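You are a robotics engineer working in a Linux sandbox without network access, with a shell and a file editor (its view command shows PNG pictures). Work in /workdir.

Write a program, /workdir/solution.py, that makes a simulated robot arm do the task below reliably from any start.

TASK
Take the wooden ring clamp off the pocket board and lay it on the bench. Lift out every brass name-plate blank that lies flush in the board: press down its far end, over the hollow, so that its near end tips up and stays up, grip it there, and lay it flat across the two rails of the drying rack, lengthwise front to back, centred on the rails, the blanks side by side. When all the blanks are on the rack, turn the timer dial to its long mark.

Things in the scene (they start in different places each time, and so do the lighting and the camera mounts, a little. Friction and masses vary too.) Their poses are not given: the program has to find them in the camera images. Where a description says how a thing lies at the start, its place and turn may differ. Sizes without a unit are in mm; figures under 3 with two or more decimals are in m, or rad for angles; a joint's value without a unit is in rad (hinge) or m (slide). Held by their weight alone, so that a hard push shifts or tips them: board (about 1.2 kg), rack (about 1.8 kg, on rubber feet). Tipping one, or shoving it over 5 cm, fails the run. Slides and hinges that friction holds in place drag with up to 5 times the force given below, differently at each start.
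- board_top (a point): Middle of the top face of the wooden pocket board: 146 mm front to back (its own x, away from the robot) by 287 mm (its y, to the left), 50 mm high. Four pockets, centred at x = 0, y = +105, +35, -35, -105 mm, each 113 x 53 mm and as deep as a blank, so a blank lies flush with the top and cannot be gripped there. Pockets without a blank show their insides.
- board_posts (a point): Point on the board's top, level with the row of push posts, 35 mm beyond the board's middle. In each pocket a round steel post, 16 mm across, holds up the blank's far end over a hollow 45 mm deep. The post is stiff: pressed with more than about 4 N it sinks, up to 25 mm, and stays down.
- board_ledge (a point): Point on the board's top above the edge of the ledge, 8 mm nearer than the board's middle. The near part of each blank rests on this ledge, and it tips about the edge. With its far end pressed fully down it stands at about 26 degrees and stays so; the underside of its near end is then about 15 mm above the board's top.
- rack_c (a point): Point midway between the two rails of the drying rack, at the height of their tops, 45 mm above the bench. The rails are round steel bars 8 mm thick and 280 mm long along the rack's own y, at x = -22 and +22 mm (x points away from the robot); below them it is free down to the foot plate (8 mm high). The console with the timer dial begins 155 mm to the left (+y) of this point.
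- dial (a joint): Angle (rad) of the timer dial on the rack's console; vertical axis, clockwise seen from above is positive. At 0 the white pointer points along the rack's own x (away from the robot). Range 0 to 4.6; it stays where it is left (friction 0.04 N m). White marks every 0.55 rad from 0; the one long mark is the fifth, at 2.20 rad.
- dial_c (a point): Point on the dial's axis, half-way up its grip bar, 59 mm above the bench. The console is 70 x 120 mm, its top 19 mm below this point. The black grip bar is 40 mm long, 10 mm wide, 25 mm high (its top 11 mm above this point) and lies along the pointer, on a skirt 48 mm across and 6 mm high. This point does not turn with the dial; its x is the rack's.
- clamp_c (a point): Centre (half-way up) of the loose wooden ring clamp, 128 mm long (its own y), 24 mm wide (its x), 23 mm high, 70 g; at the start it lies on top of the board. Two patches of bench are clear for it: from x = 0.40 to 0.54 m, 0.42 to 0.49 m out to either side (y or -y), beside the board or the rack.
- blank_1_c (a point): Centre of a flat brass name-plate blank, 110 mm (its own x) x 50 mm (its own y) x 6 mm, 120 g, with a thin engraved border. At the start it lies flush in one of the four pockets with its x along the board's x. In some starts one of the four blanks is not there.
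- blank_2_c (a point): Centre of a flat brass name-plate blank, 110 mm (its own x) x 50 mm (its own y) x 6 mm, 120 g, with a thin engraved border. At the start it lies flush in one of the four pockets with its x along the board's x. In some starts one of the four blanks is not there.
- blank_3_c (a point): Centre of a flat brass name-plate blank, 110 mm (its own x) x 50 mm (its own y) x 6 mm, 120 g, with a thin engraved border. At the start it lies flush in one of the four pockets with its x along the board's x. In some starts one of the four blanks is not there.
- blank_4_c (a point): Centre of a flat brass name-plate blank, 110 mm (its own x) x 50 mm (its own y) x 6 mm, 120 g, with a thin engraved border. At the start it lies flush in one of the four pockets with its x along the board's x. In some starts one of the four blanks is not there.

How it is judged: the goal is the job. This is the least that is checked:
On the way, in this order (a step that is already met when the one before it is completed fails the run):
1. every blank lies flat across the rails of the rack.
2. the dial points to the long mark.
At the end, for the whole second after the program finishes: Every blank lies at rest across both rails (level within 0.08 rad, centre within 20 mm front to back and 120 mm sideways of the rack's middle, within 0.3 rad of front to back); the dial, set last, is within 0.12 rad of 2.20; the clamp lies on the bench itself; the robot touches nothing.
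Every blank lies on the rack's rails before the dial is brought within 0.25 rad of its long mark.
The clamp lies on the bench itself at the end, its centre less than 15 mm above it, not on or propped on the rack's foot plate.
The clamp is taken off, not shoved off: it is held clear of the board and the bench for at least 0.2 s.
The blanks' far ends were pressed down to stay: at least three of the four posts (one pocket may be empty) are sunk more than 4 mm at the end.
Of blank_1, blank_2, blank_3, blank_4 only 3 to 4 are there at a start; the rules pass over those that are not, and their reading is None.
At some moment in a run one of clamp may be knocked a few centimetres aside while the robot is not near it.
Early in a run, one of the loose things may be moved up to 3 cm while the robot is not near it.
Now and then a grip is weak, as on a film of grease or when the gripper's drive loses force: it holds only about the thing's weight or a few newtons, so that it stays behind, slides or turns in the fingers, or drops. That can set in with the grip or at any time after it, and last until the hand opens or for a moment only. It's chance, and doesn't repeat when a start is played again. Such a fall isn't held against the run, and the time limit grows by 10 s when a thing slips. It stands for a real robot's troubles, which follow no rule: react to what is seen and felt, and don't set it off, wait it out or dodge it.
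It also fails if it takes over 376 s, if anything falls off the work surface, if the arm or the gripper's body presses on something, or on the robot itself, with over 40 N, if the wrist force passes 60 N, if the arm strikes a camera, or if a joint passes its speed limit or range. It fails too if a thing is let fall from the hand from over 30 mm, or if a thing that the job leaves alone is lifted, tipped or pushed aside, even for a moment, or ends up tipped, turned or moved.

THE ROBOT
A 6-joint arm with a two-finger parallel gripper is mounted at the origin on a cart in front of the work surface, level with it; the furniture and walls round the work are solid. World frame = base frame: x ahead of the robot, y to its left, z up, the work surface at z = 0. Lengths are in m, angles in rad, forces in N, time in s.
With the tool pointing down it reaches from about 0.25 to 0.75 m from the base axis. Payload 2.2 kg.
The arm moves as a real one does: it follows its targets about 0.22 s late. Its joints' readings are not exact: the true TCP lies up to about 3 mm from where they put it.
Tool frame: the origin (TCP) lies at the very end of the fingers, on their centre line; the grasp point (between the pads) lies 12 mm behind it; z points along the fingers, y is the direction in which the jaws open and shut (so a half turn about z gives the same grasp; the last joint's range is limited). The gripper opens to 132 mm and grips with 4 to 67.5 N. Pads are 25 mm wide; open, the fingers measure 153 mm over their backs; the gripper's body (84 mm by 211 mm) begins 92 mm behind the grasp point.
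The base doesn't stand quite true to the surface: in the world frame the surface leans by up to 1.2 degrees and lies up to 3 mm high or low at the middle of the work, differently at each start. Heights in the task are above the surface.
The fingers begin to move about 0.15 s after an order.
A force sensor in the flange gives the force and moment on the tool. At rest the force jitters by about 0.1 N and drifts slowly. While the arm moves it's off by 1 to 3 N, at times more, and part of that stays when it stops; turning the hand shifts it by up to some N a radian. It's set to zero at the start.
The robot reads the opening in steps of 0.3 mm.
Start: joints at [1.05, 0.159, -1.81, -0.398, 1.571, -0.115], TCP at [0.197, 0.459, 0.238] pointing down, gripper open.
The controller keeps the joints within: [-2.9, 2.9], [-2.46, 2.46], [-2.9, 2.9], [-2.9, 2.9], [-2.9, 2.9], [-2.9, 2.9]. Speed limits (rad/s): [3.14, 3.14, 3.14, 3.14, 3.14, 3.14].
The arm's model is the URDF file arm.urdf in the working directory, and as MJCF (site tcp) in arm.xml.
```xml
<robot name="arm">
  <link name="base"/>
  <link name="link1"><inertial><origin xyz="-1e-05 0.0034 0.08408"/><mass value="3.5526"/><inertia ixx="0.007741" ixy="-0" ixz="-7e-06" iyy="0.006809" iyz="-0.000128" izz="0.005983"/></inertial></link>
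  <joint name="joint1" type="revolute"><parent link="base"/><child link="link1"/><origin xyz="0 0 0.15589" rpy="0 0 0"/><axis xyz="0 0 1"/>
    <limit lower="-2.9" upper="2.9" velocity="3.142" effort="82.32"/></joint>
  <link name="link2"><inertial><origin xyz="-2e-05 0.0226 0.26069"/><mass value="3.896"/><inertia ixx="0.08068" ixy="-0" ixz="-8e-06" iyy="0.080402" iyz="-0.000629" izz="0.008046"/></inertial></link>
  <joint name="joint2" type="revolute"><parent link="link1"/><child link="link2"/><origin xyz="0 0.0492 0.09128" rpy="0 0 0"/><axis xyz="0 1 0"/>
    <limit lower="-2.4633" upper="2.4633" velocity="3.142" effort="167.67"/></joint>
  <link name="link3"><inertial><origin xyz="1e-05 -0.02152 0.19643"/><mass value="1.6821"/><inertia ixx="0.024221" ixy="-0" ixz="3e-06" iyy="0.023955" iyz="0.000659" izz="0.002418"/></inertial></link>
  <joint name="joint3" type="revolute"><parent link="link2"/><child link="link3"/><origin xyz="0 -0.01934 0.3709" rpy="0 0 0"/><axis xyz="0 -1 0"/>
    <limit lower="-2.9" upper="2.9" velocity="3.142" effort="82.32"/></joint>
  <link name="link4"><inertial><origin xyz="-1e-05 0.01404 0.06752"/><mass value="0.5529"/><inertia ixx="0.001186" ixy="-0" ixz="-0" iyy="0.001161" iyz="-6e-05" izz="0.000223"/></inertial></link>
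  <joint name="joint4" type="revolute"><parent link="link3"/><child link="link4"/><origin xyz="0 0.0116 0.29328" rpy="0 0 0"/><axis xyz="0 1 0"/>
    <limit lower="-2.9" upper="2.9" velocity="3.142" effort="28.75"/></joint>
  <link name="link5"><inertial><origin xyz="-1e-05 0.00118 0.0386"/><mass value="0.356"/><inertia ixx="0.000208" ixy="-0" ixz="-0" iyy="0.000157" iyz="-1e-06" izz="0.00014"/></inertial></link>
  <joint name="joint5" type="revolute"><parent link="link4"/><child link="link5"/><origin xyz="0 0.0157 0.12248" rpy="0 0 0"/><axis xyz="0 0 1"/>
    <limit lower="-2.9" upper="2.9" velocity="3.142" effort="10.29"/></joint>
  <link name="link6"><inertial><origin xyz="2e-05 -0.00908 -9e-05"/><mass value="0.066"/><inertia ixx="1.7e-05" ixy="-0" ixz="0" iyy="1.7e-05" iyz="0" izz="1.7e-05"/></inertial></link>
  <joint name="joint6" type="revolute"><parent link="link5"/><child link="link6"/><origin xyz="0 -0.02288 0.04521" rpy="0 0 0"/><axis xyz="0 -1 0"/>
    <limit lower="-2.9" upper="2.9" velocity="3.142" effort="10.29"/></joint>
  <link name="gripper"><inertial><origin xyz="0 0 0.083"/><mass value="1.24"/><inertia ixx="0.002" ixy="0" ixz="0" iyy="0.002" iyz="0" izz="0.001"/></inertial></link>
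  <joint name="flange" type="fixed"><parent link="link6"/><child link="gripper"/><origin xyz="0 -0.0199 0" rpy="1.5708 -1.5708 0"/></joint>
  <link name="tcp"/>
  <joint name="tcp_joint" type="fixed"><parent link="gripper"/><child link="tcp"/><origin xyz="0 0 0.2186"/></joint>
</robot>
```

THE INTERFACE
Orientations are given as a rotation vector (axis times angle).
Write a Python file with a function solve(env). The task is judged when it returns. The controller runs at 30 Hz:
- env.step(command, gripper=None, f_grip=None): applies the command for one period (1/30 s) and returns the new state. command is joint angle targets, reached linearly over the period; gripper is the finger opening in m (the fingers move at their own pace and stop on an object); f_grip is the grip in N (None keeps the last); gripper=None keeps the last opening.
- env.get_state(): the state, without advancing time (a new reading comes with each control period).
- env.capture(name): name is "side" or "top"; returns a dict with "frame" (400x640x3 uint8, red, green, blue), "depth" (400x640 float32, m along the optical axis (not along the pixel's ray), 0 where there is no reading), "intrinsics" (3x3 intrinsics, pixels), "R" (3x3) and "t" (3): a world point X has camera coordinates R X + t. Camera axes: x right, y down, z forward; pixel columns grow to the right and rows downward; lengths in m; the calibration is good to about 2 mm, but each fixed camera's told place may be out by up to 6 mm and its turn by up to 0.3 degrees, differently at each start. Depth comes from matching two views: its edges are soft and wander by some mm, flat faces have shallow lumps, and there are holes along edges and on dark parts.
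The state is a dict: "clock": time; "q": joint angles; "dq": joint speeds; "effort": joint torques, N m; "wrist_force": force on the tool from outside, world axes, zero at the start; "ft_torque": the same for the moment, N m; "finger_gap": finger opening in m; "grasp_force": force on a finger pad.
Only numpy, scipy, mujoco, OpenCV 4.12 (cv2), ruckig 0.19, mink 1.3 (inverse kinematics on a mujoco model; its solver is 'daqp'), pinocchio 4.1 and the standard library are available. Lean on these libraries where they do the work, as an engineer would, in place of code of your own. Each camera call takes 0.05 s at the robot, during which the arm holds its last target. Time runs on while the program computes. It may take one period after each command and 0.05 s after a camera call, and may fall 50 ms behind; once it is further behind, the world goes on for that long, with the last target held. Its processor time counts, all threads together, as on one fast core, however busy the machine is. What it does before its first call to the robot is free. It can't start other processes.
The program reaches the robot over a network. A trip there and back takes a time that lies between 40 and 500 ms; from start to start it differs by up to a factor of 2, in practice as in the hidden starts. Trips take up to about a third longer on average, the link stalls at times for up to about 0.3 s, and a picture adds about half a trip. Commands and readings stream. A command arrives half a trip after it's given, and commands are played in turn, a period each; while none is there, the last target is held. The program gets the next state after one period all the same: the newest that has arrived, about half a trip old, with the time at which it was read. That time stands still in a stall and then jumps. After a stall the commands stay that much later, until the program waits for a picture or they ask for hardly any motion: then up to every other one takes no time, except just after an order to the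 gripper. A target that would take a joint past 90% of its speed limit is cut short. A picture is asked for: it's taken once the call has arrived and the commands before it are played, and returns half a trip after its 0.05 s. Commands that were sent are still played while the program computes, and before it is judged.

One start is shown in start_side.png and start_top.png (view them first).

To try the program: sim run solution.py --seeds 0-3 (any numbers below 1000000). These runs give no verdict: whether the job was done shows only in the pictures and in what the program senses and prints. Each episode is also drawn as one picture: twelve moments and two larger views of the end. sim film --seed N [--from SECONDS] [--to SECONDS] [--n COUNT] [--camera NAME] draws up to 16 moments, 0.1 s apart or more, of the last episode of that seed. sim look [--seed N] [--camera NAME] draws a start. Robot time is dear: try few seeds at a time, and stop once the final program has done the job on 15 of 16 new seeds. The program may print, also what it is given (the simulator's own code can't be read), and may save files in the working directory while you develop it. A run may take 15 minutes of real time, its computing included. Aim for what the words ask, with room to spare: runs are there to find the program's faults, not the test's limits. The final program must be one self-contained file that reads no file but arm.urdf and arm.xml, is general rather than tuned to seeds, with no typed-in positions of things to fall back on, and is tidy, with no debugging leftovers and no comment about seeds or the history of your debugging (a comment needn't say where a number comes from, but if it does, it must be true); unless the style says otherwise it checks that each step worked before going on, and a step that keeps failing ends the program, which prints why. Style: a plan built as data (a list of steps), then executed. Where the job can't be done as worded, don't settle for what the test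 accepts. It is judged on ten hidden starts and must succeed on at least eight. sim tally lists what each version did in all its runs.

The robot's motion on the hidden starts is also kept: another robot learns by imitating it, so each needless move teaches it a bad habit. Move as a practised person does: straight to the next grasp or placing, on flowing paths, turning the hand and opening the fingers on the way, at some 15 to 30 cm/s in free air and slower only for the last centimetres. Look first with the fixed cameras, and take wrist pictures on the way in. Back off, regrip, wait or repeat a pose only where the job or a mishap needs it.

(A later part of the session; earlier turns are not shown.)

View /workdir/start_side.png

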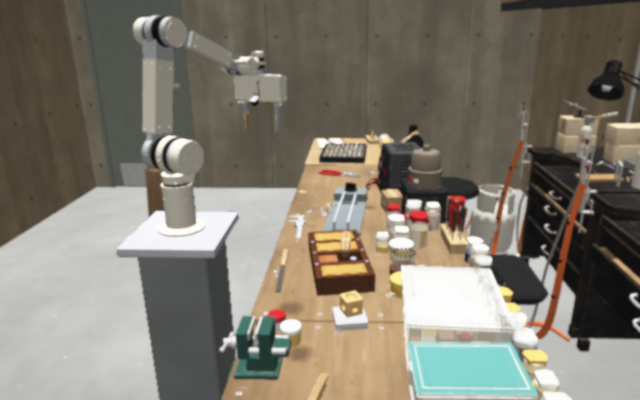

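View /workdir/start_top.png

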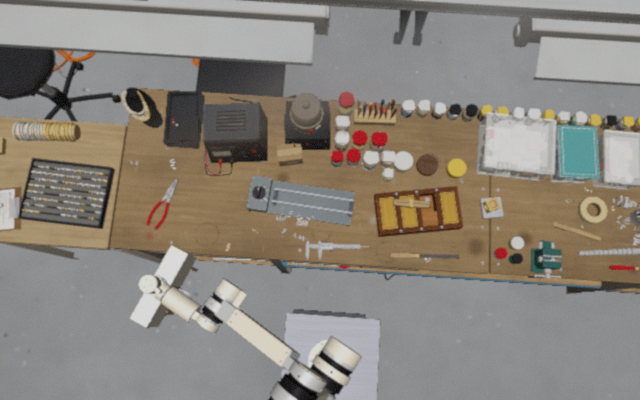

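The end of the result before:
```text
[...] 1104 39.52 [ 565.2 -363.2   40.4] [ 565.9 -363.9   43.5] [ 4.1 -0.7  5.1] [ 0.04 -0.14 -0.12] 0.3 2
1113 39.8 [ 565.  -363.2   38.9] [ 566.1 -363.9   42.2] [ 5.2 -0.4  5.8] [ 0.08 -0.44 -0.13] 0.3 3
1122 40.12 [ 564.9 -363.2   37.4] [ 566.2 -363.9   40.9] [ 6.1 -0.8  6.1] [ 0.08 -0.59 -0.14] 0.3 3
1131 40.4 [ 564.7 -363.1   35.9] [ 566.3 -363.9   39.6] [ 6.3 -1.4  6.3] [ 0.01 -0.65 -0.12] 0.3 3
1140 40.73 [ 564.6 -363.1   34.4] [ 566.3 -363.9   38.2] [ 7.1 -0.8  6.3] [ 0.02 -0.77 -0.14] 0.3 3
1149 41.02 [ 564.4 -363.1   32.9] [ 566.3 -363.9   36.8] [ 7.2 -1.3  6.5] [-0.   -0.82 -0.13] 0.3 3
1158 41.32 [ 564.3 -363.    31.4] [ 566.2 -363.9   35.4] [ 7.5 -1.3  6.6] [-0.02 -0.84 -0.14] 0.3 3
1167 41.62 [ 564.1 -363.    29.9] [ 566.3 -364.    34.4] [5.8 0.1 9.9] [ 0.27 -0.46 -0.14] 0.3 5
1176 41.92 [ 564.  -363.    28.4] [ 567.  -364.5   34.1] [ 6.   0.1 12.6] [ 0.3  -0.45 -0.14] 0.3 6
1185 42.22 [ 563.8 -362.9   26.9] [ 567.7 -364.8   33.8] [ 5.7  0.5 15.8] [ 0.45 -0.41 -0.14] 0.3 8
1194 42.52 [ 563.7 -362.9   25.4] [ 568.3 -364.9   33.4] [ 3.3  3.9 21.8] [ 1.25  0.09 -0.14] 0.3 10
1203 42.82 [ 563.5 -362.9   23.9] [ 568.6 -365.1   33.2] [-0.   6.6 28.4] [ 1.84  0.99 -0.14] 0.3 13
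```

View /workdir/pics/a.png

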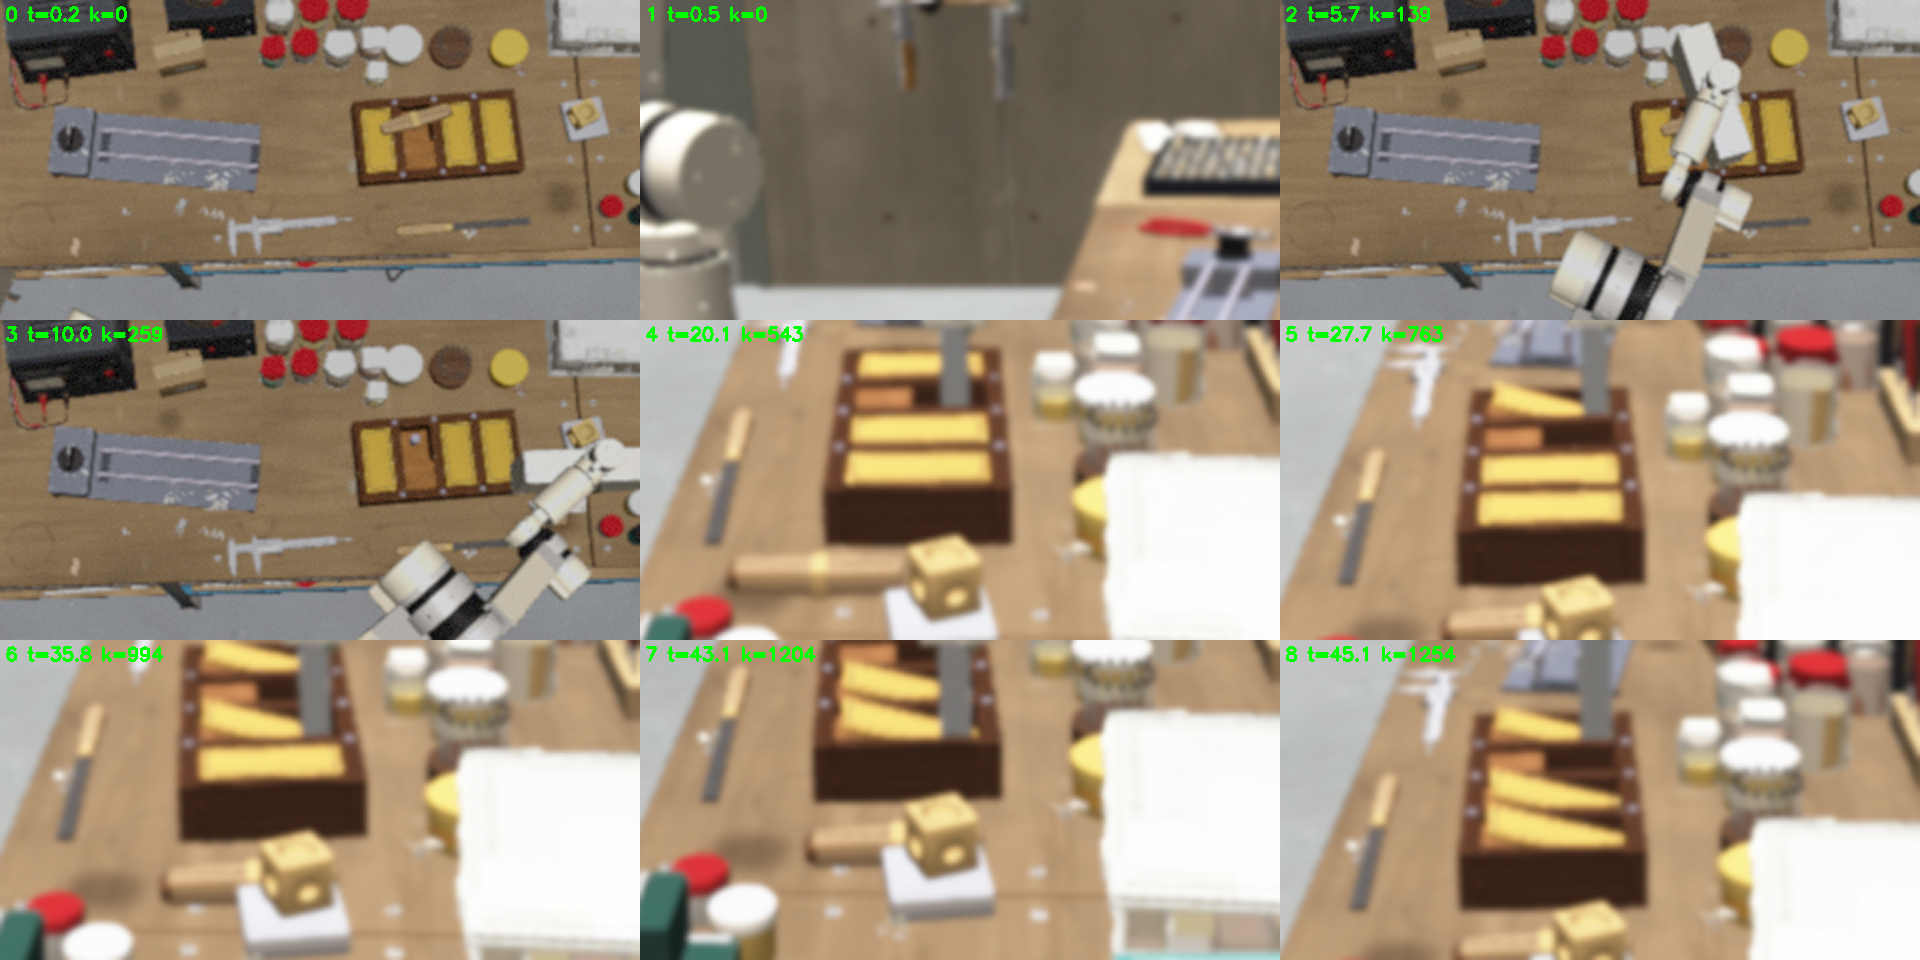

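```bash
cd /workdir; python - <<'E'
import re
s=open('dev/p1.py').read()+open('dev/p2.py').read()+open('dev/p3.py').read()
def rep(a,b):
    global s
    assert s.count(a)==1,(s.count(a),a);s=s.replace(a,b)
def between(a,b,new):
    global s
    i=s.index(a);j=s.index(b,i) if b else len(s);s=s[:i]+new+s[j:]
between("surface. A thing's pose",'"""','''surface. A flat pose is (x, y, yaw); a full pose is (x, y, z, yaw, pitch, roll). With all angles
zero the hand points down and closes along y, and a blank lies level, lengthwise along x.
''')
rep("LEDGE_X, FULL_TILT = -0.008, np.radians(26)","LEDGE_X, POST_TRAVEL = -0.008, 0.025")
between("# Motion.","class StepFailed",'''# Where things are touched, in their own frames, and how hard they are gripped (N).
PRESS_X, GRIP_X, SLOT_PITCH = 0.038, -0.040, 0.068
CLAMP_GRIP, BLANK_GRIP, PIVOT_GRIP, DIAL_GRIP = 30, 50, 10, 35

# Motion.
DT = 1 / 30
CRUISE, CREEP = 0.27, 0.012  # m/s in free air, and when feeling for contact
TURN_RADIUS = 0.18  # m of path that a radian of turning counts as
TRAVEL_Z = 0.105  # the empty hand clears everything at this height
CARRY_Z = 0.170  # at this height so does a blank that has swung down in the fingers
WRIST_RANGE = 2.8
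ATTEMPTS = 4


''')
rep('''def wrap_half(''','''def full(pose, z, pitch=0.0):
    """The full pose of a flat one."""
    return np.array([pose[0], pose[1], z, pose[2], pitch, 0.0])


def lifted(pose, dz):
    return np.r_[pose[:2], pose[2] + dz, pose[3:]]


def over(pose, z):
    """The full pose, raised to the height z if it is lower."""
    return lifted(pose, max(z - pose[2], 0.0))


def attitude(pose):
    return Rotation.from_euler("ZYX", pose[..., 3:])


def body_points(poses, points):
    """Bench coordinates of a body's own points, for one full pose or for many."""
    return poses[..., None, :3] + points @ np.swapaxes(attitude(poses).as_matrix(), -1, -2)


def carried(hand, start, goal):
    """The hand pose that brings a thing, gripped at `start` from `hand`, to `goal`."""
    turn = attitude(goal) * attitude(start).inv()
    return np.r_[goal[:3] + turn.apply(hand[:3] - start[:3]),
                 (turn * attitude(hand)).as_euler("ZYX")]


def wrap_half(''')
rep('''        self.R, self.t = np.eye(3), np.zeros(3)
''','''        self.R, self.t = np.eye(3), np.zeros(3)
        self.middle = self.seen_plane = None
        self.touches = []

    def _set_plane(self, slope_x, slope_y, height):
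        self.R = Rotation.from_rotvec([slope_y, -slope_x, 0]).as_matrix()
        self.t = np.r_[self.middle, height] - self.R @ np.r_[self.middle, 0]
''')
between("        sx, sy = np.mean(slopes","\n\n# ----",'''        self.middle, self.seen_plane = middles[0], np.r_[np.mean(slopes, axis=0), 0]
        self._set_plane(*self.seen_plane)

    def touch(self, point, height):
        """Refit the surface, given that `point` was felt to lie `height` above it."""
        self.touches.append(self.to_base(point - (0, 0, height)))
        p = np.array(self.touches)
        trust = np.diag([0.2, 0.2, 0.1])  # weight of the plane as seen, against 1 for a touch
        A = np.r_[np.c_[p[:, :2] - self.middle, np.ones(len(p))], trust]
        self._set_plane(*np.linalg.lstsq(A, np.r_[p[:, 2], trust @ self.seen_plane], rcond=None)[0])
''')
rep('''    @cached_property
    def height(self):''','''    @cached_property
    def grey(self):
        """How much each pixel looks like the rack's paint, 0 to 1."""
        return np.clip((self.blue / (self.rgb[..., 0] + 20) - 0.6) / 0.25, 0, 1)

    @cached_property
    def height(self):''')
rep('''    def patch(self,''','''    def depth_beyond(self, points):
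        """How far behind each point the seen surface lies; 0 where there is no reading."""
        uv = np.round(self.project(points))
        depth = sample(self.shot["depth"], uv)
        return np.where(depth > 0, depth - (points @ self.R[2] + self.t[2]), 0)

    def footprint(self, pose, size, z):
        """Pixel mask of a level rectangle."""
        x, y = np.array([[1, 1, -1, -1], [1, -1, -1, 1]]) * np.array(size)[:, None] / 2
        corners = np.round(16 * self.project(at_height(on(pose, x, y), z))).astype(np.int32)
        return cv2.fillConvexPoly(np.zeros(self.blue.shape, np.uint8), corners, 1, shift=4) > 0

    def patch(self,''')
rep('''    def refine(self, pose, features):''','''    def track(self, pose, image, rim, span):
        """The pose within `span` of the given one at which the image best fills the outline."""
        for shift, turn, n in ((span, 0.12, 11j), (span / 5, 0.04, 5j)):
            steps = np.mgrid[-shift:shift:n, -shift:shift:n, -turn:turn:7j].reshape(3, -1)
            poses = (pose[:, None] + steps)[..., None]
            inner, outer = (self.project(placed(poses, rim[:, 0] + d * rim[:, 1]))
                            for d in (-0.004, 0.004))
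            contrast = sample(image, inner) - sample(image, outer)
            score = (contrast * (1 - sample(self.blocked, outer))).mean(axis=1)
            pose = poses[:, np.argmax(score - np.hypot(*steps[:2])), 0]
        return pose

    def refine(self, pose, features):''')
rep("class Plan2D:","class Grid:");rep("REACH = Plan2D(","REACH = Grid(")
rep("np.pi / 30)\n","np.pi / 30)\nBLANK_FACE = at_height(np.mgrid[-0.0525:0.0525:15j, -0.0225:0.0225:7j].reshape(2, -1).T, 0.0)\n")
between("    # Depth edges wander","def read_dial",'''    return track_board(view, rough, POCKETS_Y, 0.018)


def track_board(view, board, pockets, span=0.035):
    """The board's pose, from the outlines of the blanks that lie flush in the given pockets."""
    rim = np.concatenate([outline(BLANK_SIZE, BOARD_TOP, (0, y)) for y in pockets])
    board = view.track(board, view.brass, rim[::len(pockets)], span)
    inside = placed(board, rim[None, :, 0] - 0.004 * rim[None, :, 1])
    rim = rim[sample(view.brass, view.project(inside))[0] > 0.5]
    return view.refine(board, [(view.yellow, rim, 12)]) if len(rim) else board


def full_pockets(view, board):
    return [y for y in POCKETS_Y
            if view.patch(view.brass, part(board, 0, y), (0.100, 0.040), BOARD_TOP).mean() > 0.4]


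def find_rack(view):
    low = np.abs(REACH.draw(view, view.height, FOOT_TOP) - 0.02) < 0.045
    foot, score = REACH.search(low * REACH.draw(view, view.grey, FOOT_TOP), FOOT_SIZE, 0.02, FACING)
    if score < 0.45:
        raise StepFailed("the rack is not to be seen")
    return track_rack(view, part(foot, 0, -FOOT_Y))


def track_rack(view, rack):
    """The rack's pose: roughly from its foot plate, then from the rails and the dial's skirt."""
    rack = view.track(rack, view.grey, outline(FOOT_SIZE, FOOT_TOP, (0, FOOT_Y))[::2], 0.035)
    rails = np.concatenate([
        outline((RAIL_THICK, RAIL_LENGTH - 0.04), RAIL_TOP - RAIL_THICK / 2, (x, 0), ends=False)
        for x in (RAIL_X, -RAIL_X)])
    bare = sample(view.grey, view.project(placed(rack, rails[None, :, 0])))[0] > 0.7
    turn = np.linspace(0, 2 * np.pi, 48, endpoint=False)
    radial = np.c_[np.cos(turn), np.sin(turn), 0 * turn]
    skirt = np.stack([(0, DIAL_Y, SKIRT_TOP - 0.003) + SKIRT_RADIUS * radial, -radial], axis=1)
    features = [(view.rgb[..., 0].copy(), rails, np.where(bare, 8, np.inf)), (view.blue, skirt, 12)]
    return view.refine(view.refine(rack, features), features)


def aim_side_camera(shot, bench, board, pockets):
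    """The turn that makes the side camera agree with the top one on where the blanks lie."""
    points = np.concatenate([body_points(full(part(board, 0, y), BOARD_TOP), BLANK_FACE)
                             for y in pockets])[None]
    view = View(shot, bench)
    shifts = np.mgrid[-6:6:25j, -6:6:25j].reshape(2, -1).T
    overlap = sample(view.yellow, view.project(points) + shifts[:, None]).mean(axis=1)
    right, down = shifts[overlap.argmax()] / shot["intrinsics"][0, 0]
    return np.array([-down, right, 0, 0, 0, 0])


''')
rep('''

# ---------------------------------------------------------------- the arm''','''

def lies_on_rack(view, rack, slot):
    """Whether a blank is seen lying squarely across both rails in the slot."""
    rim = outline(BLANK_SIZE, RAIL_TOP + BLANK_THICK / 2)
    pose = view.track(part(rack, 0, slot), view.brass, rim[::2], 0.025)
    brass, blocked, height = (view.patch(image, pose, (0.100, 0.040), RAIL_TOP + BLANK_THICK)
                              for image in (view.brass, view.blocked, view.height))
    seen = blocked == 0
    x, y = within(rack, pose)
    return (seen.mean() > 0.2 and brass[seen].mean() > 0.85
            and abs(np.median(height[seen]) - RAIL_TOP) < 0.025
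            and abs(x) < 0.010 and abs(y - slot) < 0.009 and abs(pose[2] - rack[2]) < 0.13)


def find_stray_blank(views, fresh):
    """The full pose of the blank that explains the `fresh` brass pixels of both cameras."""
    top = views[0]
    flat, score = REACH.search(REACH.draw(top, fresh[0], 0.03), BLANK_SIZE, 0.008, ANY_TURN)
    if score < 0.08:
        raise StepFailed("the blank is not to be seen")
    evidence = [new + 1.2 * view.brass - 1 for view, new in zip(views, fresh)]
    around = top.patch(top.height, flat, (0.3, 0.4), 0.0)
    depth_bias = np.median(around[np.abs(around) < 0.02])

    def merit(poses):
        points, axes = body_points(poses, BLANK_FACE), attitude(poses).as_matrix()
        total = -100 * np.maximum(BLANK_THICK / 2 - points[..., 2].min(axis=1), 0)
        for view, image in zip(views, evidence):
            ray = np.r_[flat[:2], 0.03] + view.R.T @ view.t
            area = np.abs(ray / np.linalg.norm(ray) @ axes) @ np.r_[BLANK_THICK / np.array(BLANK_SIZE), 1]
            value, beyond = sample(image, view.project(points)), view.depth_beyond(points)
            if view is top:
                value -= np.minimum(((beyond + depth_bias) / 0.03) ** 2, 0.5)
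            total += area * np.where(beyond < -0.04, -0.1, value).mean(axis=1)
        return total

    # Cross-entropy search, begun both lengthwise and crosswise: a steep blank looks short.
    random, found = np.random.default_rng(0), []
    for turn, pitch in ((0, 0), (np.pi / 2, 1.0), (np.pi / 2, -1.0)):
        mean = full(flat + (0, 0, turn), 0.035, pitch)
        covariance = np.diag([0.012, 0.012, 0.02, 0.25, 0.45, 0.3]) ** 2
        for _ in range(12):
            poses = random.multivariate_normal(mean, covariance, 250)
            best = poses[np.argsort(merit(poses))[-30:]]
            mean, covariance = best.mean(axis=0), 0.8 * np.cov(best.T) + 0.3 * covariance
        found.append(mean)
    return found[merit(np.array(found)).argmax()]


def measure_droop(side, hand, blank):
    """How far (rad) a blank held by its near end has swung down from the pose `blank`."""
    angles = np.radians(np.arange(-8, 100, 2))
    poses = np.array([np.r_[hand[:2], blank[2:4], angle, 0] for angle in angles])
    points = body_points(poses, BLANK_FACE[BLANK_FACE[:, 0] > -0.01] * (0.85, 0.7, 1) - (GRIP_X, 0, 0))
    near = side.depth_beyond(points) < 0.10  # brass further back belongs to other blanks
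    score = (sample(side.brass, side.project(points)) * near).mean(axis=1)
    score = gaussian_filter1d(score, 1.5)
    return angles[score.argmax()] if score.max() > 0.25 else np.pi / 2


# ---------------------------------------------------------------- the arm''')
between("def hand(pose","def rounded_path","")
rep("d * (1, 1, 1, TURN_RADIUS, TURN_RADIUS)","d * np.repeat([1, TURN_RADIUS], 3)")
rep('"clock position force")','"clock position force")\nPOINT_DOWN = np.diag([1.0, -1.0, -1.0])')
between("        R, q = self.bench.R.T @ rotation","    def tick",'''        angles = Rotation.from_matrix(self.bench.R.T @ rotation @ POINT_DOWN).as_euler("ZYX")
        q = self.commanded.q
        angles[0] = np.unwrap([q[0] - q[5], angles[0]])[1]
        return np.r_[self.bench.from_base(position), angles]

''')
rep('Rotation.from_euler("ZYX", [*pose[3:], np.pi]).as_matrix()','attitude(pose).as_matrix() @ POINT_DOWN')
rep("        generator, now, out = ruckig.Ruckig(1, DT), ruckig.InputParameter(1), ruckig.OutputParameter(1)","        generator = ruckig.Ruckig(1, DT)\n        now, out = ruckig.InputParameter(1), ruckig.OutputParameter(1)")
between("    def arrive(","    def glide",'''    def near_target(self, tolerance):
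        return np.linalg.norm(self.readings[-1].position - self.pose[:3]) < tolerance

''')
between("    def push_up",None,'''    def push_up(self, threshold):
        """The reading after which the upward force rose, if it just rose by `threshold`."""
        recent = list(self.readings)[-20:]
        force = np.array([r.force[2] for r in recent])
        force -= np.median(force[:-8])
        if force[-2:].min() < threshold:
            return None
        return recent[np.flatnonzero(force < threshold / 2)[-1]]

    def ease_off(self, z):
        """Take back the part of the last target that lies below the height z."""
        self.tick(over(self.pose, z))

    def reach(self, *waypoints, **options):
        """Glide to a grip pose, and back off if the open fingers land on something."""
        self.glide(*waypoints, **options)
        self.wait(lambda: self.near_target(0.003) or self.push_up(7), 1.5)
        if self.push_up(7):
            self.ease_off(self.readings[-1].position[2])
            raise StepFailed("the fingers met something on the way in")

    def feel_down(self, travel):
        """Creep down until the hand meets something; returns the reading at the touch, or None."""
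        start = self.pose
        for n in range(int((travel / CREEP + 0.9) / DT)):
            self.tick(lifted(start, -min(travel, (n + 1) * CREEP * DT)))
            braking = self.readings[-1].position[2] > start[2] + 0.004  # the force is noisier then
            touch = self.push_up(10 if braking else 2.5)
            if touch:
                return touch
        return None

    def press_home(self, touch, travel, force_limit):
        """Press on from a touch, against steady drag, to a hard stop; returns the depth reached."""
        drag, depth = [], 0.0
        for _ in range(int((travel + 0.015) / CREEP / DT)):
            self.tick(lifted(self.pose, -CREEP * DT))
            now = self.readings[-1]
            depth, force = touch.position[2] - now.position[2], now.force[2] - touch.force[2]
            stopped = depth > 0.006 and drag and force > 1.2 * np.median(drag) + 2.5
            if stopped or force > force_limit or depth > travel:
                break
            if depth > 0.003:
                drag.append(force)
        self.ease_off(touch.position[2] - depth)
        return depth

    def holds(self, width):
        return abs(self.state["finger_gap"] - width) < 0.006

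    def order_grip(self, force):
        self.opening, self.grip_force = 0.0, force
        self.tick()

    def confirm_grip(self, width, name):
        self.wait(lambda: self.state["grasp_force"] > 0.7 * self.grip_force and self.holds(width)
                  or self.state["finger_gap"] < width - 0.007, 1.2)
        if not self.holds(width):
            raise StepFailed(f"the fingers missed the {name}")

    def order_release(self, extra):
        self.opening = self.state["finger_gap"] + extra
        self.tick()

    def confirm_release(self):
        self.wait(lambda: self.state["finger_gap"] > self.opening - 0.004, 1.2)


# ---------------------------------------------------------------- the job

class Job:
    """What is known of the scene, and the steps that work on it.

    A step takes the number of its attempt, and raises StepFailed if it did not have its effect.
    """

    def __init__(self, env):
        self.env, self.bench, self.hand_eye = env, Bench(), HandEye()
        self.arm = Arm(env, self.bench)
        self.first_shots = env.capture("top"), env.capture("side")
        self.bench.level(self.first_shots)
        self.hand_eye.add(self.first_shots[0], *self.arm.measured_tcp())
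        self.first_view = view = View(self.first_shots[0], self.bench, self.hand_eye.correction)
        self.first_board = self.board = find_board(view)
        self.rack = find_rack(view)
        self.dial = read_dial(view, self.rack)
        self.flush = full_pockets(view, self.board)  # pockets whose blank has not been pressed
        if len(self.flush) < len(POCKETS_Y) - 1:
            raise StepFailed(f"only {len(self.flush)} blanks are to be seen in the board")
        self.side_aim = aim_side_camera(self.first_shots[1], self.bench, self.board, self.flush)
        self.filled = []  # slots of the rack that hold a blank
        self.tilt = None  # of the blank last pressed

    # -- looking

    def look(self):
        """Take a top picture and follow the board and the rack, which may have shifted."""
        shot = self.env.capture("top")
        self.arm.state = self.env.get_state()
        if np.abs(self.arm.state["dq"]).max() < 0.02 and self.arm.near_target(0.001):
            self.hand_eye.add(shot, *self.arm.measured_tcp())
        view = View(shot, self.bench, self.hand_eye.correction)
        in_sight = [y for y in self.flush if view.patch(
            view.blocked, part(self.board, 0, y), BLANK_SIZE, BOARD_TOP).mean() < 0.4]
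        if in_sight:
            self.board = track_board(view, self.board, in_sight)
        self.rack = track_rack(view, self.rack)
        if self.sees_dial(view):
            self.dial = read_dial(view, self.rack)
        return view

    def look_from_side(self):
        return View(self.env.capture("side"), self.bench, self.side_aim)

    def sees_dial(self, view):
        return not view.patch(view.blocked, part(self.rack, 0, DIAL_Y), (0.05, 0.05), BAR_TOP).any()

    def stand_back(self):
        """Let go, draw the hand back out of the top camera's way, and look."""
        arm = self.arm
        if arm.state["grasp_force"] > 1 and arm.state["finger_gap"] > 0.003:
            arm.order_release(0.008)
            arm.confirm_release()
        up = over(arm.pose, TRAVEL_Z + 0.02)
        arm.glide(up, np.r_[min(self.board[0], self.rack[0]) - 0.19, up[1], 0.14, up[3], 0, 0])
        return self.look()

    def locate_blank(self, top):
        """Find the one blank that is neither flush in its pocket nor in its slot."""
        views, fresh = (top, self.look_from_side()), []
        firsts = self.first_view, View(self.first_shots[1], self.bench, self.side_aim)
        known = [part(self.board, 0, y) for y in self.flush] + [part(self.rack, 0, y) for y in self.filled]
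        for view, first in zip(views, firsts):
            explained = cv2.dilate(first.brass, np.ones((3, 3))) > 0.7
            explained &= ~first.footprint(self.first_board, BOARD_SIZE, BOARD_TOP)
            for pose in known:
                explained |= view.footprint(pose, np.add(BLANK_SIZE, 0.004), BOARD_TOP)
            fresh.append(view.brass * ~explained)
        blank = find_stray_blank(views, fresh)
        # Of the four poses that look alike, take the one that is face up and points away.
        x, _, z = attitude(blank).as_matrix().T
        x, z = x * np.copysign(1, x[0]), z * np.copysign(1, z[2])
        return np.r_[blank[:3], Rotation.from_matrix(np.c_[x, np.cross(z, x), z]).as_euler("ZYX")]

    # -- the clamp

    def clamp_spot(self, clamp):
        """The nearest place in the clear patches with room for the fingers, lengthwise along x."""
        room = outline((CLAMP_SIZE[1], CLAMP_SIZE[0] + 2 * FINGER_THICK + 0.008), 0)[:, 0]

        def cost(spot):
            rim = placed(spot, room)
            tight = sum(covers(self.board, BOARD_SIZE, rim, margin).any()
                        or covers(part(self.rack, 0, FOOT_Y), FOOT_SIZE, rim, margin).any()
                        for margin in np.arange(-0.01, 0.011, 0.002))
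            return tight + abs(spot[1] - clamp[1]) + 5 * abs(abs(spot[1]) - PATCH_Y)

        return min((np.array([PATCH_X, side * (PATCH_Y + dy), 0.0])
                    for side in (1, -1) for dy in np.arange(0, 0.036, 0.002)), key=cost)

    def move_clamp(self, attempt):
        arm = self.arm

        def find_grip(view):
            clamp, rest = find_clamp(view, self.board, self.first_view)
            azimuth = np.arctan2(clamp[1], clamp[0])
            yaw = wrap_half(clamp[2] + np.pi / 2 - 0.7) + 0.7
            if yaw - azimuth > WRIST_RANGE - 0.1:
                yaw -= np.pi
            return full((*clamp[:2], yaw), rest + 0.009)

        if attempt == 0:
            # A second look on the way in catches a clamp that has been knocked aside.
            above = over(find_grip(self.first_view), 0.14)
            back = (arm.pose - above)[:3]
            arm.glide(above + np.r_[0.2 * back / np.linalg.norm(back), 0, 0, 0], openings={0: 0.07})
            grip = find_grip(self.look())
        else:
            grip = find_grip(self.stand_back())
        arm.reach(over(grip, 0.14), grip, openings={0: 0.05 if grip[2] < BOARD_TOP else 0.07})
        arm.order_grip(CLAMP_GRIP)
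        self.look()
        arm.confirm_grip(CLAMP_SIZE[0], "clamp")

        def lost():
            return not arm.holds(CLAMP_SIZE[0])

        down = full(self.clamp_spot(grip), 0.009)
        touch = arm.glide(over(grip, 0.12), over(down, 0.12), lifted(down, 0.007),
                          end_speed=CREEP, abort=lost) and arm.feel_down(0.016)
        if touch:
            arm.ease_off(touch.position[2])
        if lost():
            raise StepFailed("the clamp slipped from the fingers")
        if not touch or touch.position[2] > down[2] + 0.015:
            raise StepFailed("the clamp did not come down flat on the bench")
        arm.order_release(0.008)
        self.look()
        arm.confirm_release()

    # -- the blanks

    def tip_blank(self, attempt, pocket):
        arm = self.arm
        if attempt:
            self.stand_back()
        spot = full(part(self.board, PRESS_X, pocket), BOARD_TOP)
        doubt = 0.004 if self.bench.touches else 0.009
        arm.glide(over(arm.pose, TRAVEL_Z), over(spot, TRAVEL_Z), lifted(spot, doubt),
                  end_speed=CREEP, openings={1: 0.0})
        touch = arm.feel_down(doubt + 0.012)
        if not touch:
            raise StepFailed("no blank was felt in the pocket")
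        depth = arm.press_home(touch, POST_TRAVEL, 34 if attempt else 20)
        if depth < 0.007:
            raise StepFailed("the blank's far end did not go down")
        self.bench.touch(touch.position, BOARD_TOP)
        self.flush.remove(pocket)
        self.tilt = np.arctan2(depth, PRESS_X - PAD_WIDTH / 2 - LEDGE_X)  # the near edge presses

    def grip_in_pocket(self, pocket):
        """The pose of the blank that stands tipped in a pocket, and the grip on its raised end."""
        blank = full(part(self.board, LEDGE_X, pocket), BOARD_TOP - BLANK_THICK, self.tilt)
        blank[:3] += attitude(blank).apply([-LEDGE_X, 0, BLANK_THICK / 2])
        return blank, full(part(self.board, GRIP_X, pocket), BOARD_TOP + 0.002)

    def grip_on_stray(self, blank):
        """The grip across a stray blank, as near its middle as the things beside it allow."""
        if np.abs(blank[4:]).max() < 0.12:
            blank = np.r_[blank[:4], 0, 0]
        pitch = np.clip(blank[4] - np.clip(blank[4], -0.25, 0.6), -0.7, 0.35)
        roll = np.clip(blank[5], -0.6, 0.6) if abs(blank[5]) > 0.2 else 0.0
        blank = np.r_[blank[:5], roll]
        tips = np.array([(x * PAD_WIDTH / 2, y, 0) for x in (-1.2, 0, 1.2)
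                         for y in (-0.043, -0.032, 0.032, 0.043)])
        options = []
        for along in np.linspace(GRIP_X, -GRIP_X, 9):
            middle = blank[:3] + attitude(blank).apply([along, 0, 0])
            grip = lifted(np.r_[middle, blank[3], pitch, roll], -0.005)
            corners = body_points(grip, tips)
            short = max(0, np.max(support_height(self.board, self.rack, corners) - corners[:, 2]) + 0.001)
            options.append((20 * max(short, 0.004) + abs(along), lifted(grip, min(short, 0.006))))
        return blank, min(options, key=lambda option: option[0])[1]

    def take_stray(self, view):
        """Close the fingers round a blank that fell or was laid badly; returns it and the grip."""
        arm = self.arm
        blank, grip = self.grip_on_stray(self.locate_blank(view))
        arm.glide(over(grip, max(0.14, grip[2] + 0.06)), lifted(grip, 0.010),
                  end_speed=CREEP, openings={0: 0.064})
        touch = arm.feel_down(0.015)
        if touch:
            arm.ease_off(touch.position[2] + 0.0005)
        return blank, arm.pose

    def swing_level(self, slot, down, droop):
        """Lower a drooping blank against the far rail, which turns it level in a light grip."""
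        arm = self.arm
        rail = full(part(self.rack, RAIL_X, slot), RAIL_TOP - RAIL_THICK / 2)
        arc = []
        for angle in np.linspace(min(droop + 0.3, 1.7), 0.1, 9):
            tipped = np.r_[rail[:4], angle, 0]
            tipped[:3] -= attitude(tipped).apply([0.016 * np.sin(angle), 0, 0])  # spares the foot plate
            arc.append(np.r_[carried(down, rail, tipped)[:3], down[3:]])
        arm.glide(over(arc[0], arm.pose[2]), arc[0], speed=0.12)
        arm.grip_force = PIVOT_GRIP
        arm.glide(*arc[1:], speed=0.06, end_speed=CREEP)

    def rack_blank(self, attempt, pocket, slot):
        arm = self.arm
        if attempt == 0:
            blank, grip = self.grip_in_pocket(pocket)
            arm.reach(over(arm.pose, BOARD_TOP + 0.022), over(grip, BOARD_TOP + 0.022), grip,
                      speed=0.15, openings={1: 0.066})
        else:
            view = self.stand_back()
            if lies_on_rack(view, self.rack, slot):
                self.filled.append(slot)
                return
            blank, grip = self.take_stray(view)
        arm.order_grip(BLANK_GRIP)
        self.look()
        arm.confirm_grip(BLANK_SIZE[1], "blank")

        def lost():
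            return not arm.holds(BLANK_SIZE[1])

        goal = full(part(self.rack, 0, slot), RAIL_TOP + BLANK_THICK / 2)
        down = carried(grip, blank, goal)
        hover = over(down, CARRY_Z)
        side = arm.glide(over(grip, CARRY_Z), hover, abort=lost) and self.look_from_side()
        arm.state = self.env.get_state()
        if not side or lost():
            raise StepFailed("the blank slipped from the fingers")
        held_by_end = within(self.rack, down)[0] < GRIP_X / 2
        droop = measure_droop(side, hover, lifted(goal, hover[2] - down[2])) if held_by_end else 0.0
        if droop > 0.15:
            print(f"the blank has swung down {np.degrees(droop):.0f} degrees in the fingers")
            self.swing_level(slot, down, droop)
        else:
            arm.glide(lifted(down, 0.004 if self.filled and not attempt else 0.008),
                      end_speed=CREEP, abort=lost)
        touch = not lost() and arm.feel_down(arm.pose[2] - down[2] + 0.008)
        if touch:
            arm.ease_off(touch.position[2])
        if lost():
            raise StepFailed("the blank slipped from the fingers")
        if touch and not attempt and abs(touch.position[2] - down[2]) < 0.005 and droop <= 0.15:
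            self.bench.touch(touch.position, down[2])
        arm.order_release(0.008)
        view = self.look()
        arm.confirm_release()
        if not lies_on_rack(view, self.rack, slot):
            raise StepFailed("the blank is not seen lying squarely on the rails")
        self.filled.append(slot)

    # -- the dial

    def set_dial(self, attempt):
        arm = self.arm
        axis = part(self.rack, 0, DIAL_Y)
        if np.arctan2(axis[1], axis[0]) - axis[2] + max(LONG_MARK, self.dial) > WRIST_RANGE:
            axis[2] += np.pi
        grip, turned = (full(axis - (0, 0, angle), SKIRT_TOP + 0.008) for angle in (self.dial, LONG_MARK))
        arm.reach(over(arm.pose, TRAVEL_Z), over(grip, TRAVEL_Z + 0.01), grip,
                  openings={1: 0.05 if attempt else 0.04})
        arm.order_grip(DIAL_GRIP + 10 * attempt)
        arm.confirm_grip(BAR_WIDTH, "dial")
        arm.glide(turned, speed=0.22)
        arm.wait(lambda: abs(arm.state["q"][5] - arm.commanded.q[5]) < 0.05, 1.5)
        arm.order_release(0.020)
        arm.confirm_release()
        view = self.stand_back()
        if not self.sees_dial(view):
            raise StepFailed("the dial is not to be seen")
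        if abs(self.dial - LONG_MARK) > 0.09:
            raise StepFailed(f"the dial stands at {self.dial:.2f} rad")


Step = namedtuple("Step", "title action arguments")


def make_plan(job):
    """The steps, ordered so that no blank is carried over another."""
    towards_rack = np.sign(job.rack[1] - job.board[1])
    pockets = sorted(job.flush, key=lambda y: -towards_rack * y)
    slots = towards_rack * SLOT_PITCH * ((len(pockets) - 1) / 2 - np.arange(len(pockets)))
    plan = [Step("lay the clamp on the bench", job.move_clamp, ())]
    for number, (pocket, slot) in enumerate(zip(pockets, slots), 1):
        plan += [Step(f"tip up blank {number}", job.tip_blank, (pocket,)),
                 Step(f"lay blank {number} on the rack", job.rack_blank, (pocket, slot))]
    return plan + [Step("turn the dial to its long mark", job.set_dial, ())]


def execute(plan):
    for step in plan:
        for attempt in range(ATTEMPTS):
            try:
                step.action(attempt, *step.arguments)
                break
            except StepFailed as failure:
                print(f"{step.title}, attempt {attempt + 1}: {failure}")
        else:
            raise StepFailed(f"could not {step.title} in {ATTEMPTS} attempts")


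def solve(env):
    try:
        execute(make_plan(Job(env)))
        print("done")
    except StepFailed as failure:
        print(f"stopped: {failure}")
''')
open('solution.py','w').write(s)
E
cat > dev/wrap.py <<'E'

_solve=solve
INJECT={}
def solve(env):
    import pickle
    np.set_printoptions(precision=4,suppress=True,linewidth=200)
    G=globals();notes=[]
    def spy(o,n,fmt):
        f=o[n] if o is G else getattr(o,n)
        def g(*a,**k):
            r=f(*a,**k);notes.append(fmt(a,r));w.marks.append((n,len(w.log),notes[-1]));return r
        o.__setitem__(n,g) if o is G else setattr(o,n,g)
    T=lambda:env.get_state()['clock']
    spy(Arm,'feel_down',lambda a,r:'t%.0f z=%s'%(T(),r and round(r.position[2]*1e3,1)))
    spy(Arm,'press_home',lambda a,r:'depth=%.1f'%(r*1e3))
    spy(G,'measure_droop',lambda a,r:'droop=%.0f'%np.degrees(r))
    spy(Job,'locate_blank',lambda a,r:'t%.0f STRAY %s'%(T(),r))
    spy(Job,'grip_on_stray',lambda a,r:'GRIP %s'%r[1])
    spy(G,'find_clamp',lambda a,r:'clamp%s'%np.r_[r].round(3))
    spy(Job,'stand_back',lambda a,r:'t%.0f back dial=%.2f rack%s board%s'%(T(),a[0].dial,a[0].rack,a[0].board-a[0].first_board))
    class W:
        log=[];pics=[];marks=[];n=0;held=False;k=0
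        def step(s,q,g=None,f=None):
            if s.held:
                s.k+=1
                if g>0:s.held=False
                elif s.n in INJECT:
                    kind,a,b=INJECT[s.n]
                    if a<=s.k/30<b:
                        if kind=='weak':f=4
                        else:g=s.gap+kind
            r=env.step(q,g,f);s.log.append((q.copy(),g,r))
            if not s.held and g==0 and r['grasp_force']>15 and r['finger_gap']>.005:s.held=True;s.n+=1;s.k=0;s.gap=r['finger_gap']
            return r
        def get_state(s):return env.get_state()
        def capture(s,n):
            c=env.capture(n);s.pics.append((n,c,env.get_state(),len(s.log)));return c
    w=W()
    try:_solve(w)
    finally:
        n='data/r_%d.pkl'%(w.pics[0][1]['t'][0]*1e7%100000);print('; '.join(notes));print('saved',n)
        pickle.dump((w.log,w.pics,w.marks),open('/workdir/'+n,'wb'))
E
cat > go <<'E'
#!/bin/bash
cat solution.py dev/wrap.py > dev/run.py; [ -n "$2" ] && echo "INJECT=$2" >> dev/run.py
sim run dev/run.py --seeds $1 | sed 's/(forces smoothed.*limit)//'
E
chmod +x go; python - <<'E'
from dev.lg import *
from solution import *
log,pics,marks=load(51068)
class E:
    i=0
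    def get_state(s):return pics[max(s.i-1,0)][2]
    def capture(s,n):s.i+=1;return pics[s.i-1][1]
e=E();J=Job(e);print(J.board,J.rack,J.side_aim,J.flush,J.clamp_spot(J.board))
v=J.first_view;P3=point_cloud(v.shot,v.R,v.t).reshape(-1,3)
for x in np.arange(.56,.76,.02):print(round(x,2),[int(1e3*np.percentile(P3[(abs(P3[:,0]-x)<.01)&(abs(P3[:,1]-y)<.05),2],98)) for y in np.arange(-.6,.61,.1)])
J.arm.near_target=lambda t:True
import time
while e.i<len(pics):
    t=time.time()
    if pics[e.i][0]=='top':v=J.look();print(e.i-1,round(time.time()-t,2),J.rack,J.dial,[bool(lies_on_rack(v,J.rack,s)) for s in (.102,.034,-.034,-.102)])
    else:
        v=J.look_from_side();h=np.r_[J.bench.from_base(fk(log[pics[e.i-1][3]-1][0])[0]),-.08,-.45,0];print('droop',np.degrees(measure_droop(v,h,lifted(h,.004))),fk(pics[e.i-1][2]['q'])[0]-h[:3])
E
```

```text
[ 0.5443  0.1281 -0.0611] [ 0.4997 -0.3196 -0.0828] [-0.  0.  0.  0.  0.  0.] [0.105, 0.035, -0.035, -0.105] [0.47  0.455 0.   ]
0.56 [28, 46, 2, 5, 32, 34, 1170, 447, 56, 42, -3, -7, 0]
0.58 [27, 41, -3, -2, 19, 27, 57, 66, 56, 42, -2, -10, 1]
0.6 [17, 26, -1, 0, 4, 1061, 47, 61, 47, 41, -2, -6, -1]
0.62 [0, 3, 2, 1, 10, 1050, 33, 58, 842, 183, 1, -3, -3]
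0.64 [0, -1, 6, 1, 47, 44, 0, 12, 16, 19, 16, -2, -5]
0.66 [94, 63, 35, 20, 44, 988, 2, 0, 46, 80, 110, 87, -4]
0.68 [112, 110, 36, 28, 37, 66, 66, 21, 53, 143, 171, 160, -6]
0.7 [111, 109, 35, 27, 55, 68, 324, 23, 56, 173, 177, 163, 47]
0.72 [111, 112, 31, 19, 50, 892, 893, 97, 58, 182, 179, 165, 49]
0.74 [111, 113, 8, 793, 26, 253, 90, 127, 106, 179, 179, 168, 44]
2 0.05 [ 0.5208 -0.3292 -0.0805] 0.6800000000000012 [False, False, False, False]
3 0.05 [ 0.5212 -0.3287 -0.0822] 0.6700000000000012 [False, False, False, False]
4 0.04 [ 0.5222 -0.3289 -0.0808] 0.6700000000000012 [False, False, False, False]
droop -8.0 [0.0021 0.0045 0.0006]
6 0.04 [ 0.5228 -0.3299 -0.0786] 0.6400000000000011 [True, False, False, False]
7 0.04 [ 0.5229 -0.3298 -0.0786] 0.6600000000000011 [True, False, False, False]
droop -8.0 [0.0019 0.0022 0.0006]
9 0.04 [ 0.5227 -0.3302 -0.0786] 0.6400000000000011 [True, True, False, False]
10 0.03 [ 0.5227 -0.3298 -0.0785] 0.6600000000000011 [True, True, False, False]
droop -8.0 [0.0023 0.0041 0.0006]
12 0.04 [ 0.5226 -0.3301 -0.0799] 0.6600000000000011 [True, True, True, False]
13 0.03 [ 0.5227 -0.3301 -0.0787] 0.6600000000000011 [True, True, True, False]
droop -8.0 [0.0021 0.0046 0.0006]
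15 0.04 [ 0.5225 -0.3302 -0.0792] 0.6500000000000011 [True, True, True, False]
16 0.03 [ 0.5223 -0.33   -0.0773] 2.2300000000000026 [True, True, True, True]
```

```bash
cd /workdir; python - <<'E'
s=open('solution.py').read()
a=s.index('    K, valid = shot');b=s.index('    v, u = np.indices')
s=s[:a]+'''    K, depth = shot["intrinsics"], cv2.medianBlur(shot["depth"], 3)
    depth[depth <= 0] = np.nan
'''+s[b:]
open('solution.py','w').write(s)
E
cat > dev/rp.py <<'E'
from dev.lg import *
from solution import *
class E:
    def __init__(s,n):s.log,s.pics,s.marks=load(n);s.i=0
    def get_state(s):return s.pics[max(s.i-1,0)][2]
    def capture(s,n):s.i+=1;return s.pics[s.i-1][1]
def job(n):
    e=E(n);J=Job(e);J.arm.near_target=lambda t:True;return e,J
E
python - <<'E'
from dev.rp import *
e,J=job(51068)
v=J.first_view;G=Grid((.6,.2),(.9,.6),.0005);im=G.draw(v,v.rgb,.175)[...,::-1]*2.5;im[::40,::4]=(0,255,0);cv2.imwrite('pics/b.png',im[::-1,::-1])
for i in (2,3,4,6,15):e.i=i;v=J.look()
rim = outline(BLANK_SIZE, RAIL_TOP + BLANK_THICK / 2)
for slot in (.102,.034,-.034,-.102):
  pose = v.track(part(J.rack, 0, slot), v.brass, rim[::2], 0.025);print(within(J.rack,pose),pose[2]-J.rack[2])
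  for im in (v.brass,v.blocked,v.height):print(v.patch(im,pose,(.1,.04),.051).mean(1)[::2].round(2))
E
```

View /workdir/pics/b.png

```text
[0.005  0.1024] 0.0
[0.95 0.96 0.95 0.96 0.97 0.97 0.96 0.96 0.98 0.98 0.98 0.98 0.99 0.99 0.99 1.   1.   0.68]
[0. 0. 0. 0. 0. 0. 0. 0. 0. 0. 0. 0. 0. 0. 0. 0. 0. 0.]
[0.04 0.04 0.04 0.04 0.04 0.04 0.04 0.04 0.04 0.05 0.05 0.05 0.05 0.05 0.05 0.05 0.04 0.03]
[0.0075 0.0346] -0.026666666666666672
[0.96 0.99 1.   1.   0.99 0.97 0.98 0.99 0.98 0.99 0.99 0.99 1.   0.98 0.98 0.99 0.97 0.9 ]
[0. 0. 0. 0. 0. 0. 0. 0. 0. 0. 0. 0. 0. 0. 0. 0. 0. 0.]
[0.04 0.05 0.05 0.06 0.06 0.06 0.05 0.05 0.05 0.05 0.05 0.05 0.05 0.04 0.04 0.04 0.04 0.03]
[ 0.005  -0.0336] -0.013333333333333336
[0.92 1.   1.   0.98 0.98 0.97 0.97 0.96 0.99 1.   1.   1.   0.99 1.   0.99 0.98 0.98 0.95]
[0.39 0.01 0.   0.   0.   0.   0.   0.   0.   0.   0.   0.   0.   0.   0.   0.   0.   0.  ]
[0.08 0.06 0.05 0.05 0.05 0.05 0.04 0.04 0.04 0.04 0.04 0.04 0.04 0.05 0.05 0.04 0.04 0.04]
[ 0.0102 -0.1037] -0.04000000000000001
[0.96 0.99 0.99 0.99 0.99 0.99 0.98 0.98 0.99 1.   0.97 0.96 0.98 0.98 0.99 1.   0.99 0.69]
[0.53 0.   0.   0.   0.   0.   0.   0.   0.   0.   0.   0.   0.   0.   0.   0.   0.   0.  ]
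[0.08 0.06 0.05 0.05 0.05 0.05 0.05 0.05 0.05 0.05 0.05 0.05 0.05 0.05 0.05 0.04 0.04 0.03]
[ WARN:0@0.575] global loadsave.cpp:1063 imwrite_ Unsupported depth image for selected encoder is fallbacked to CV_8U.
```

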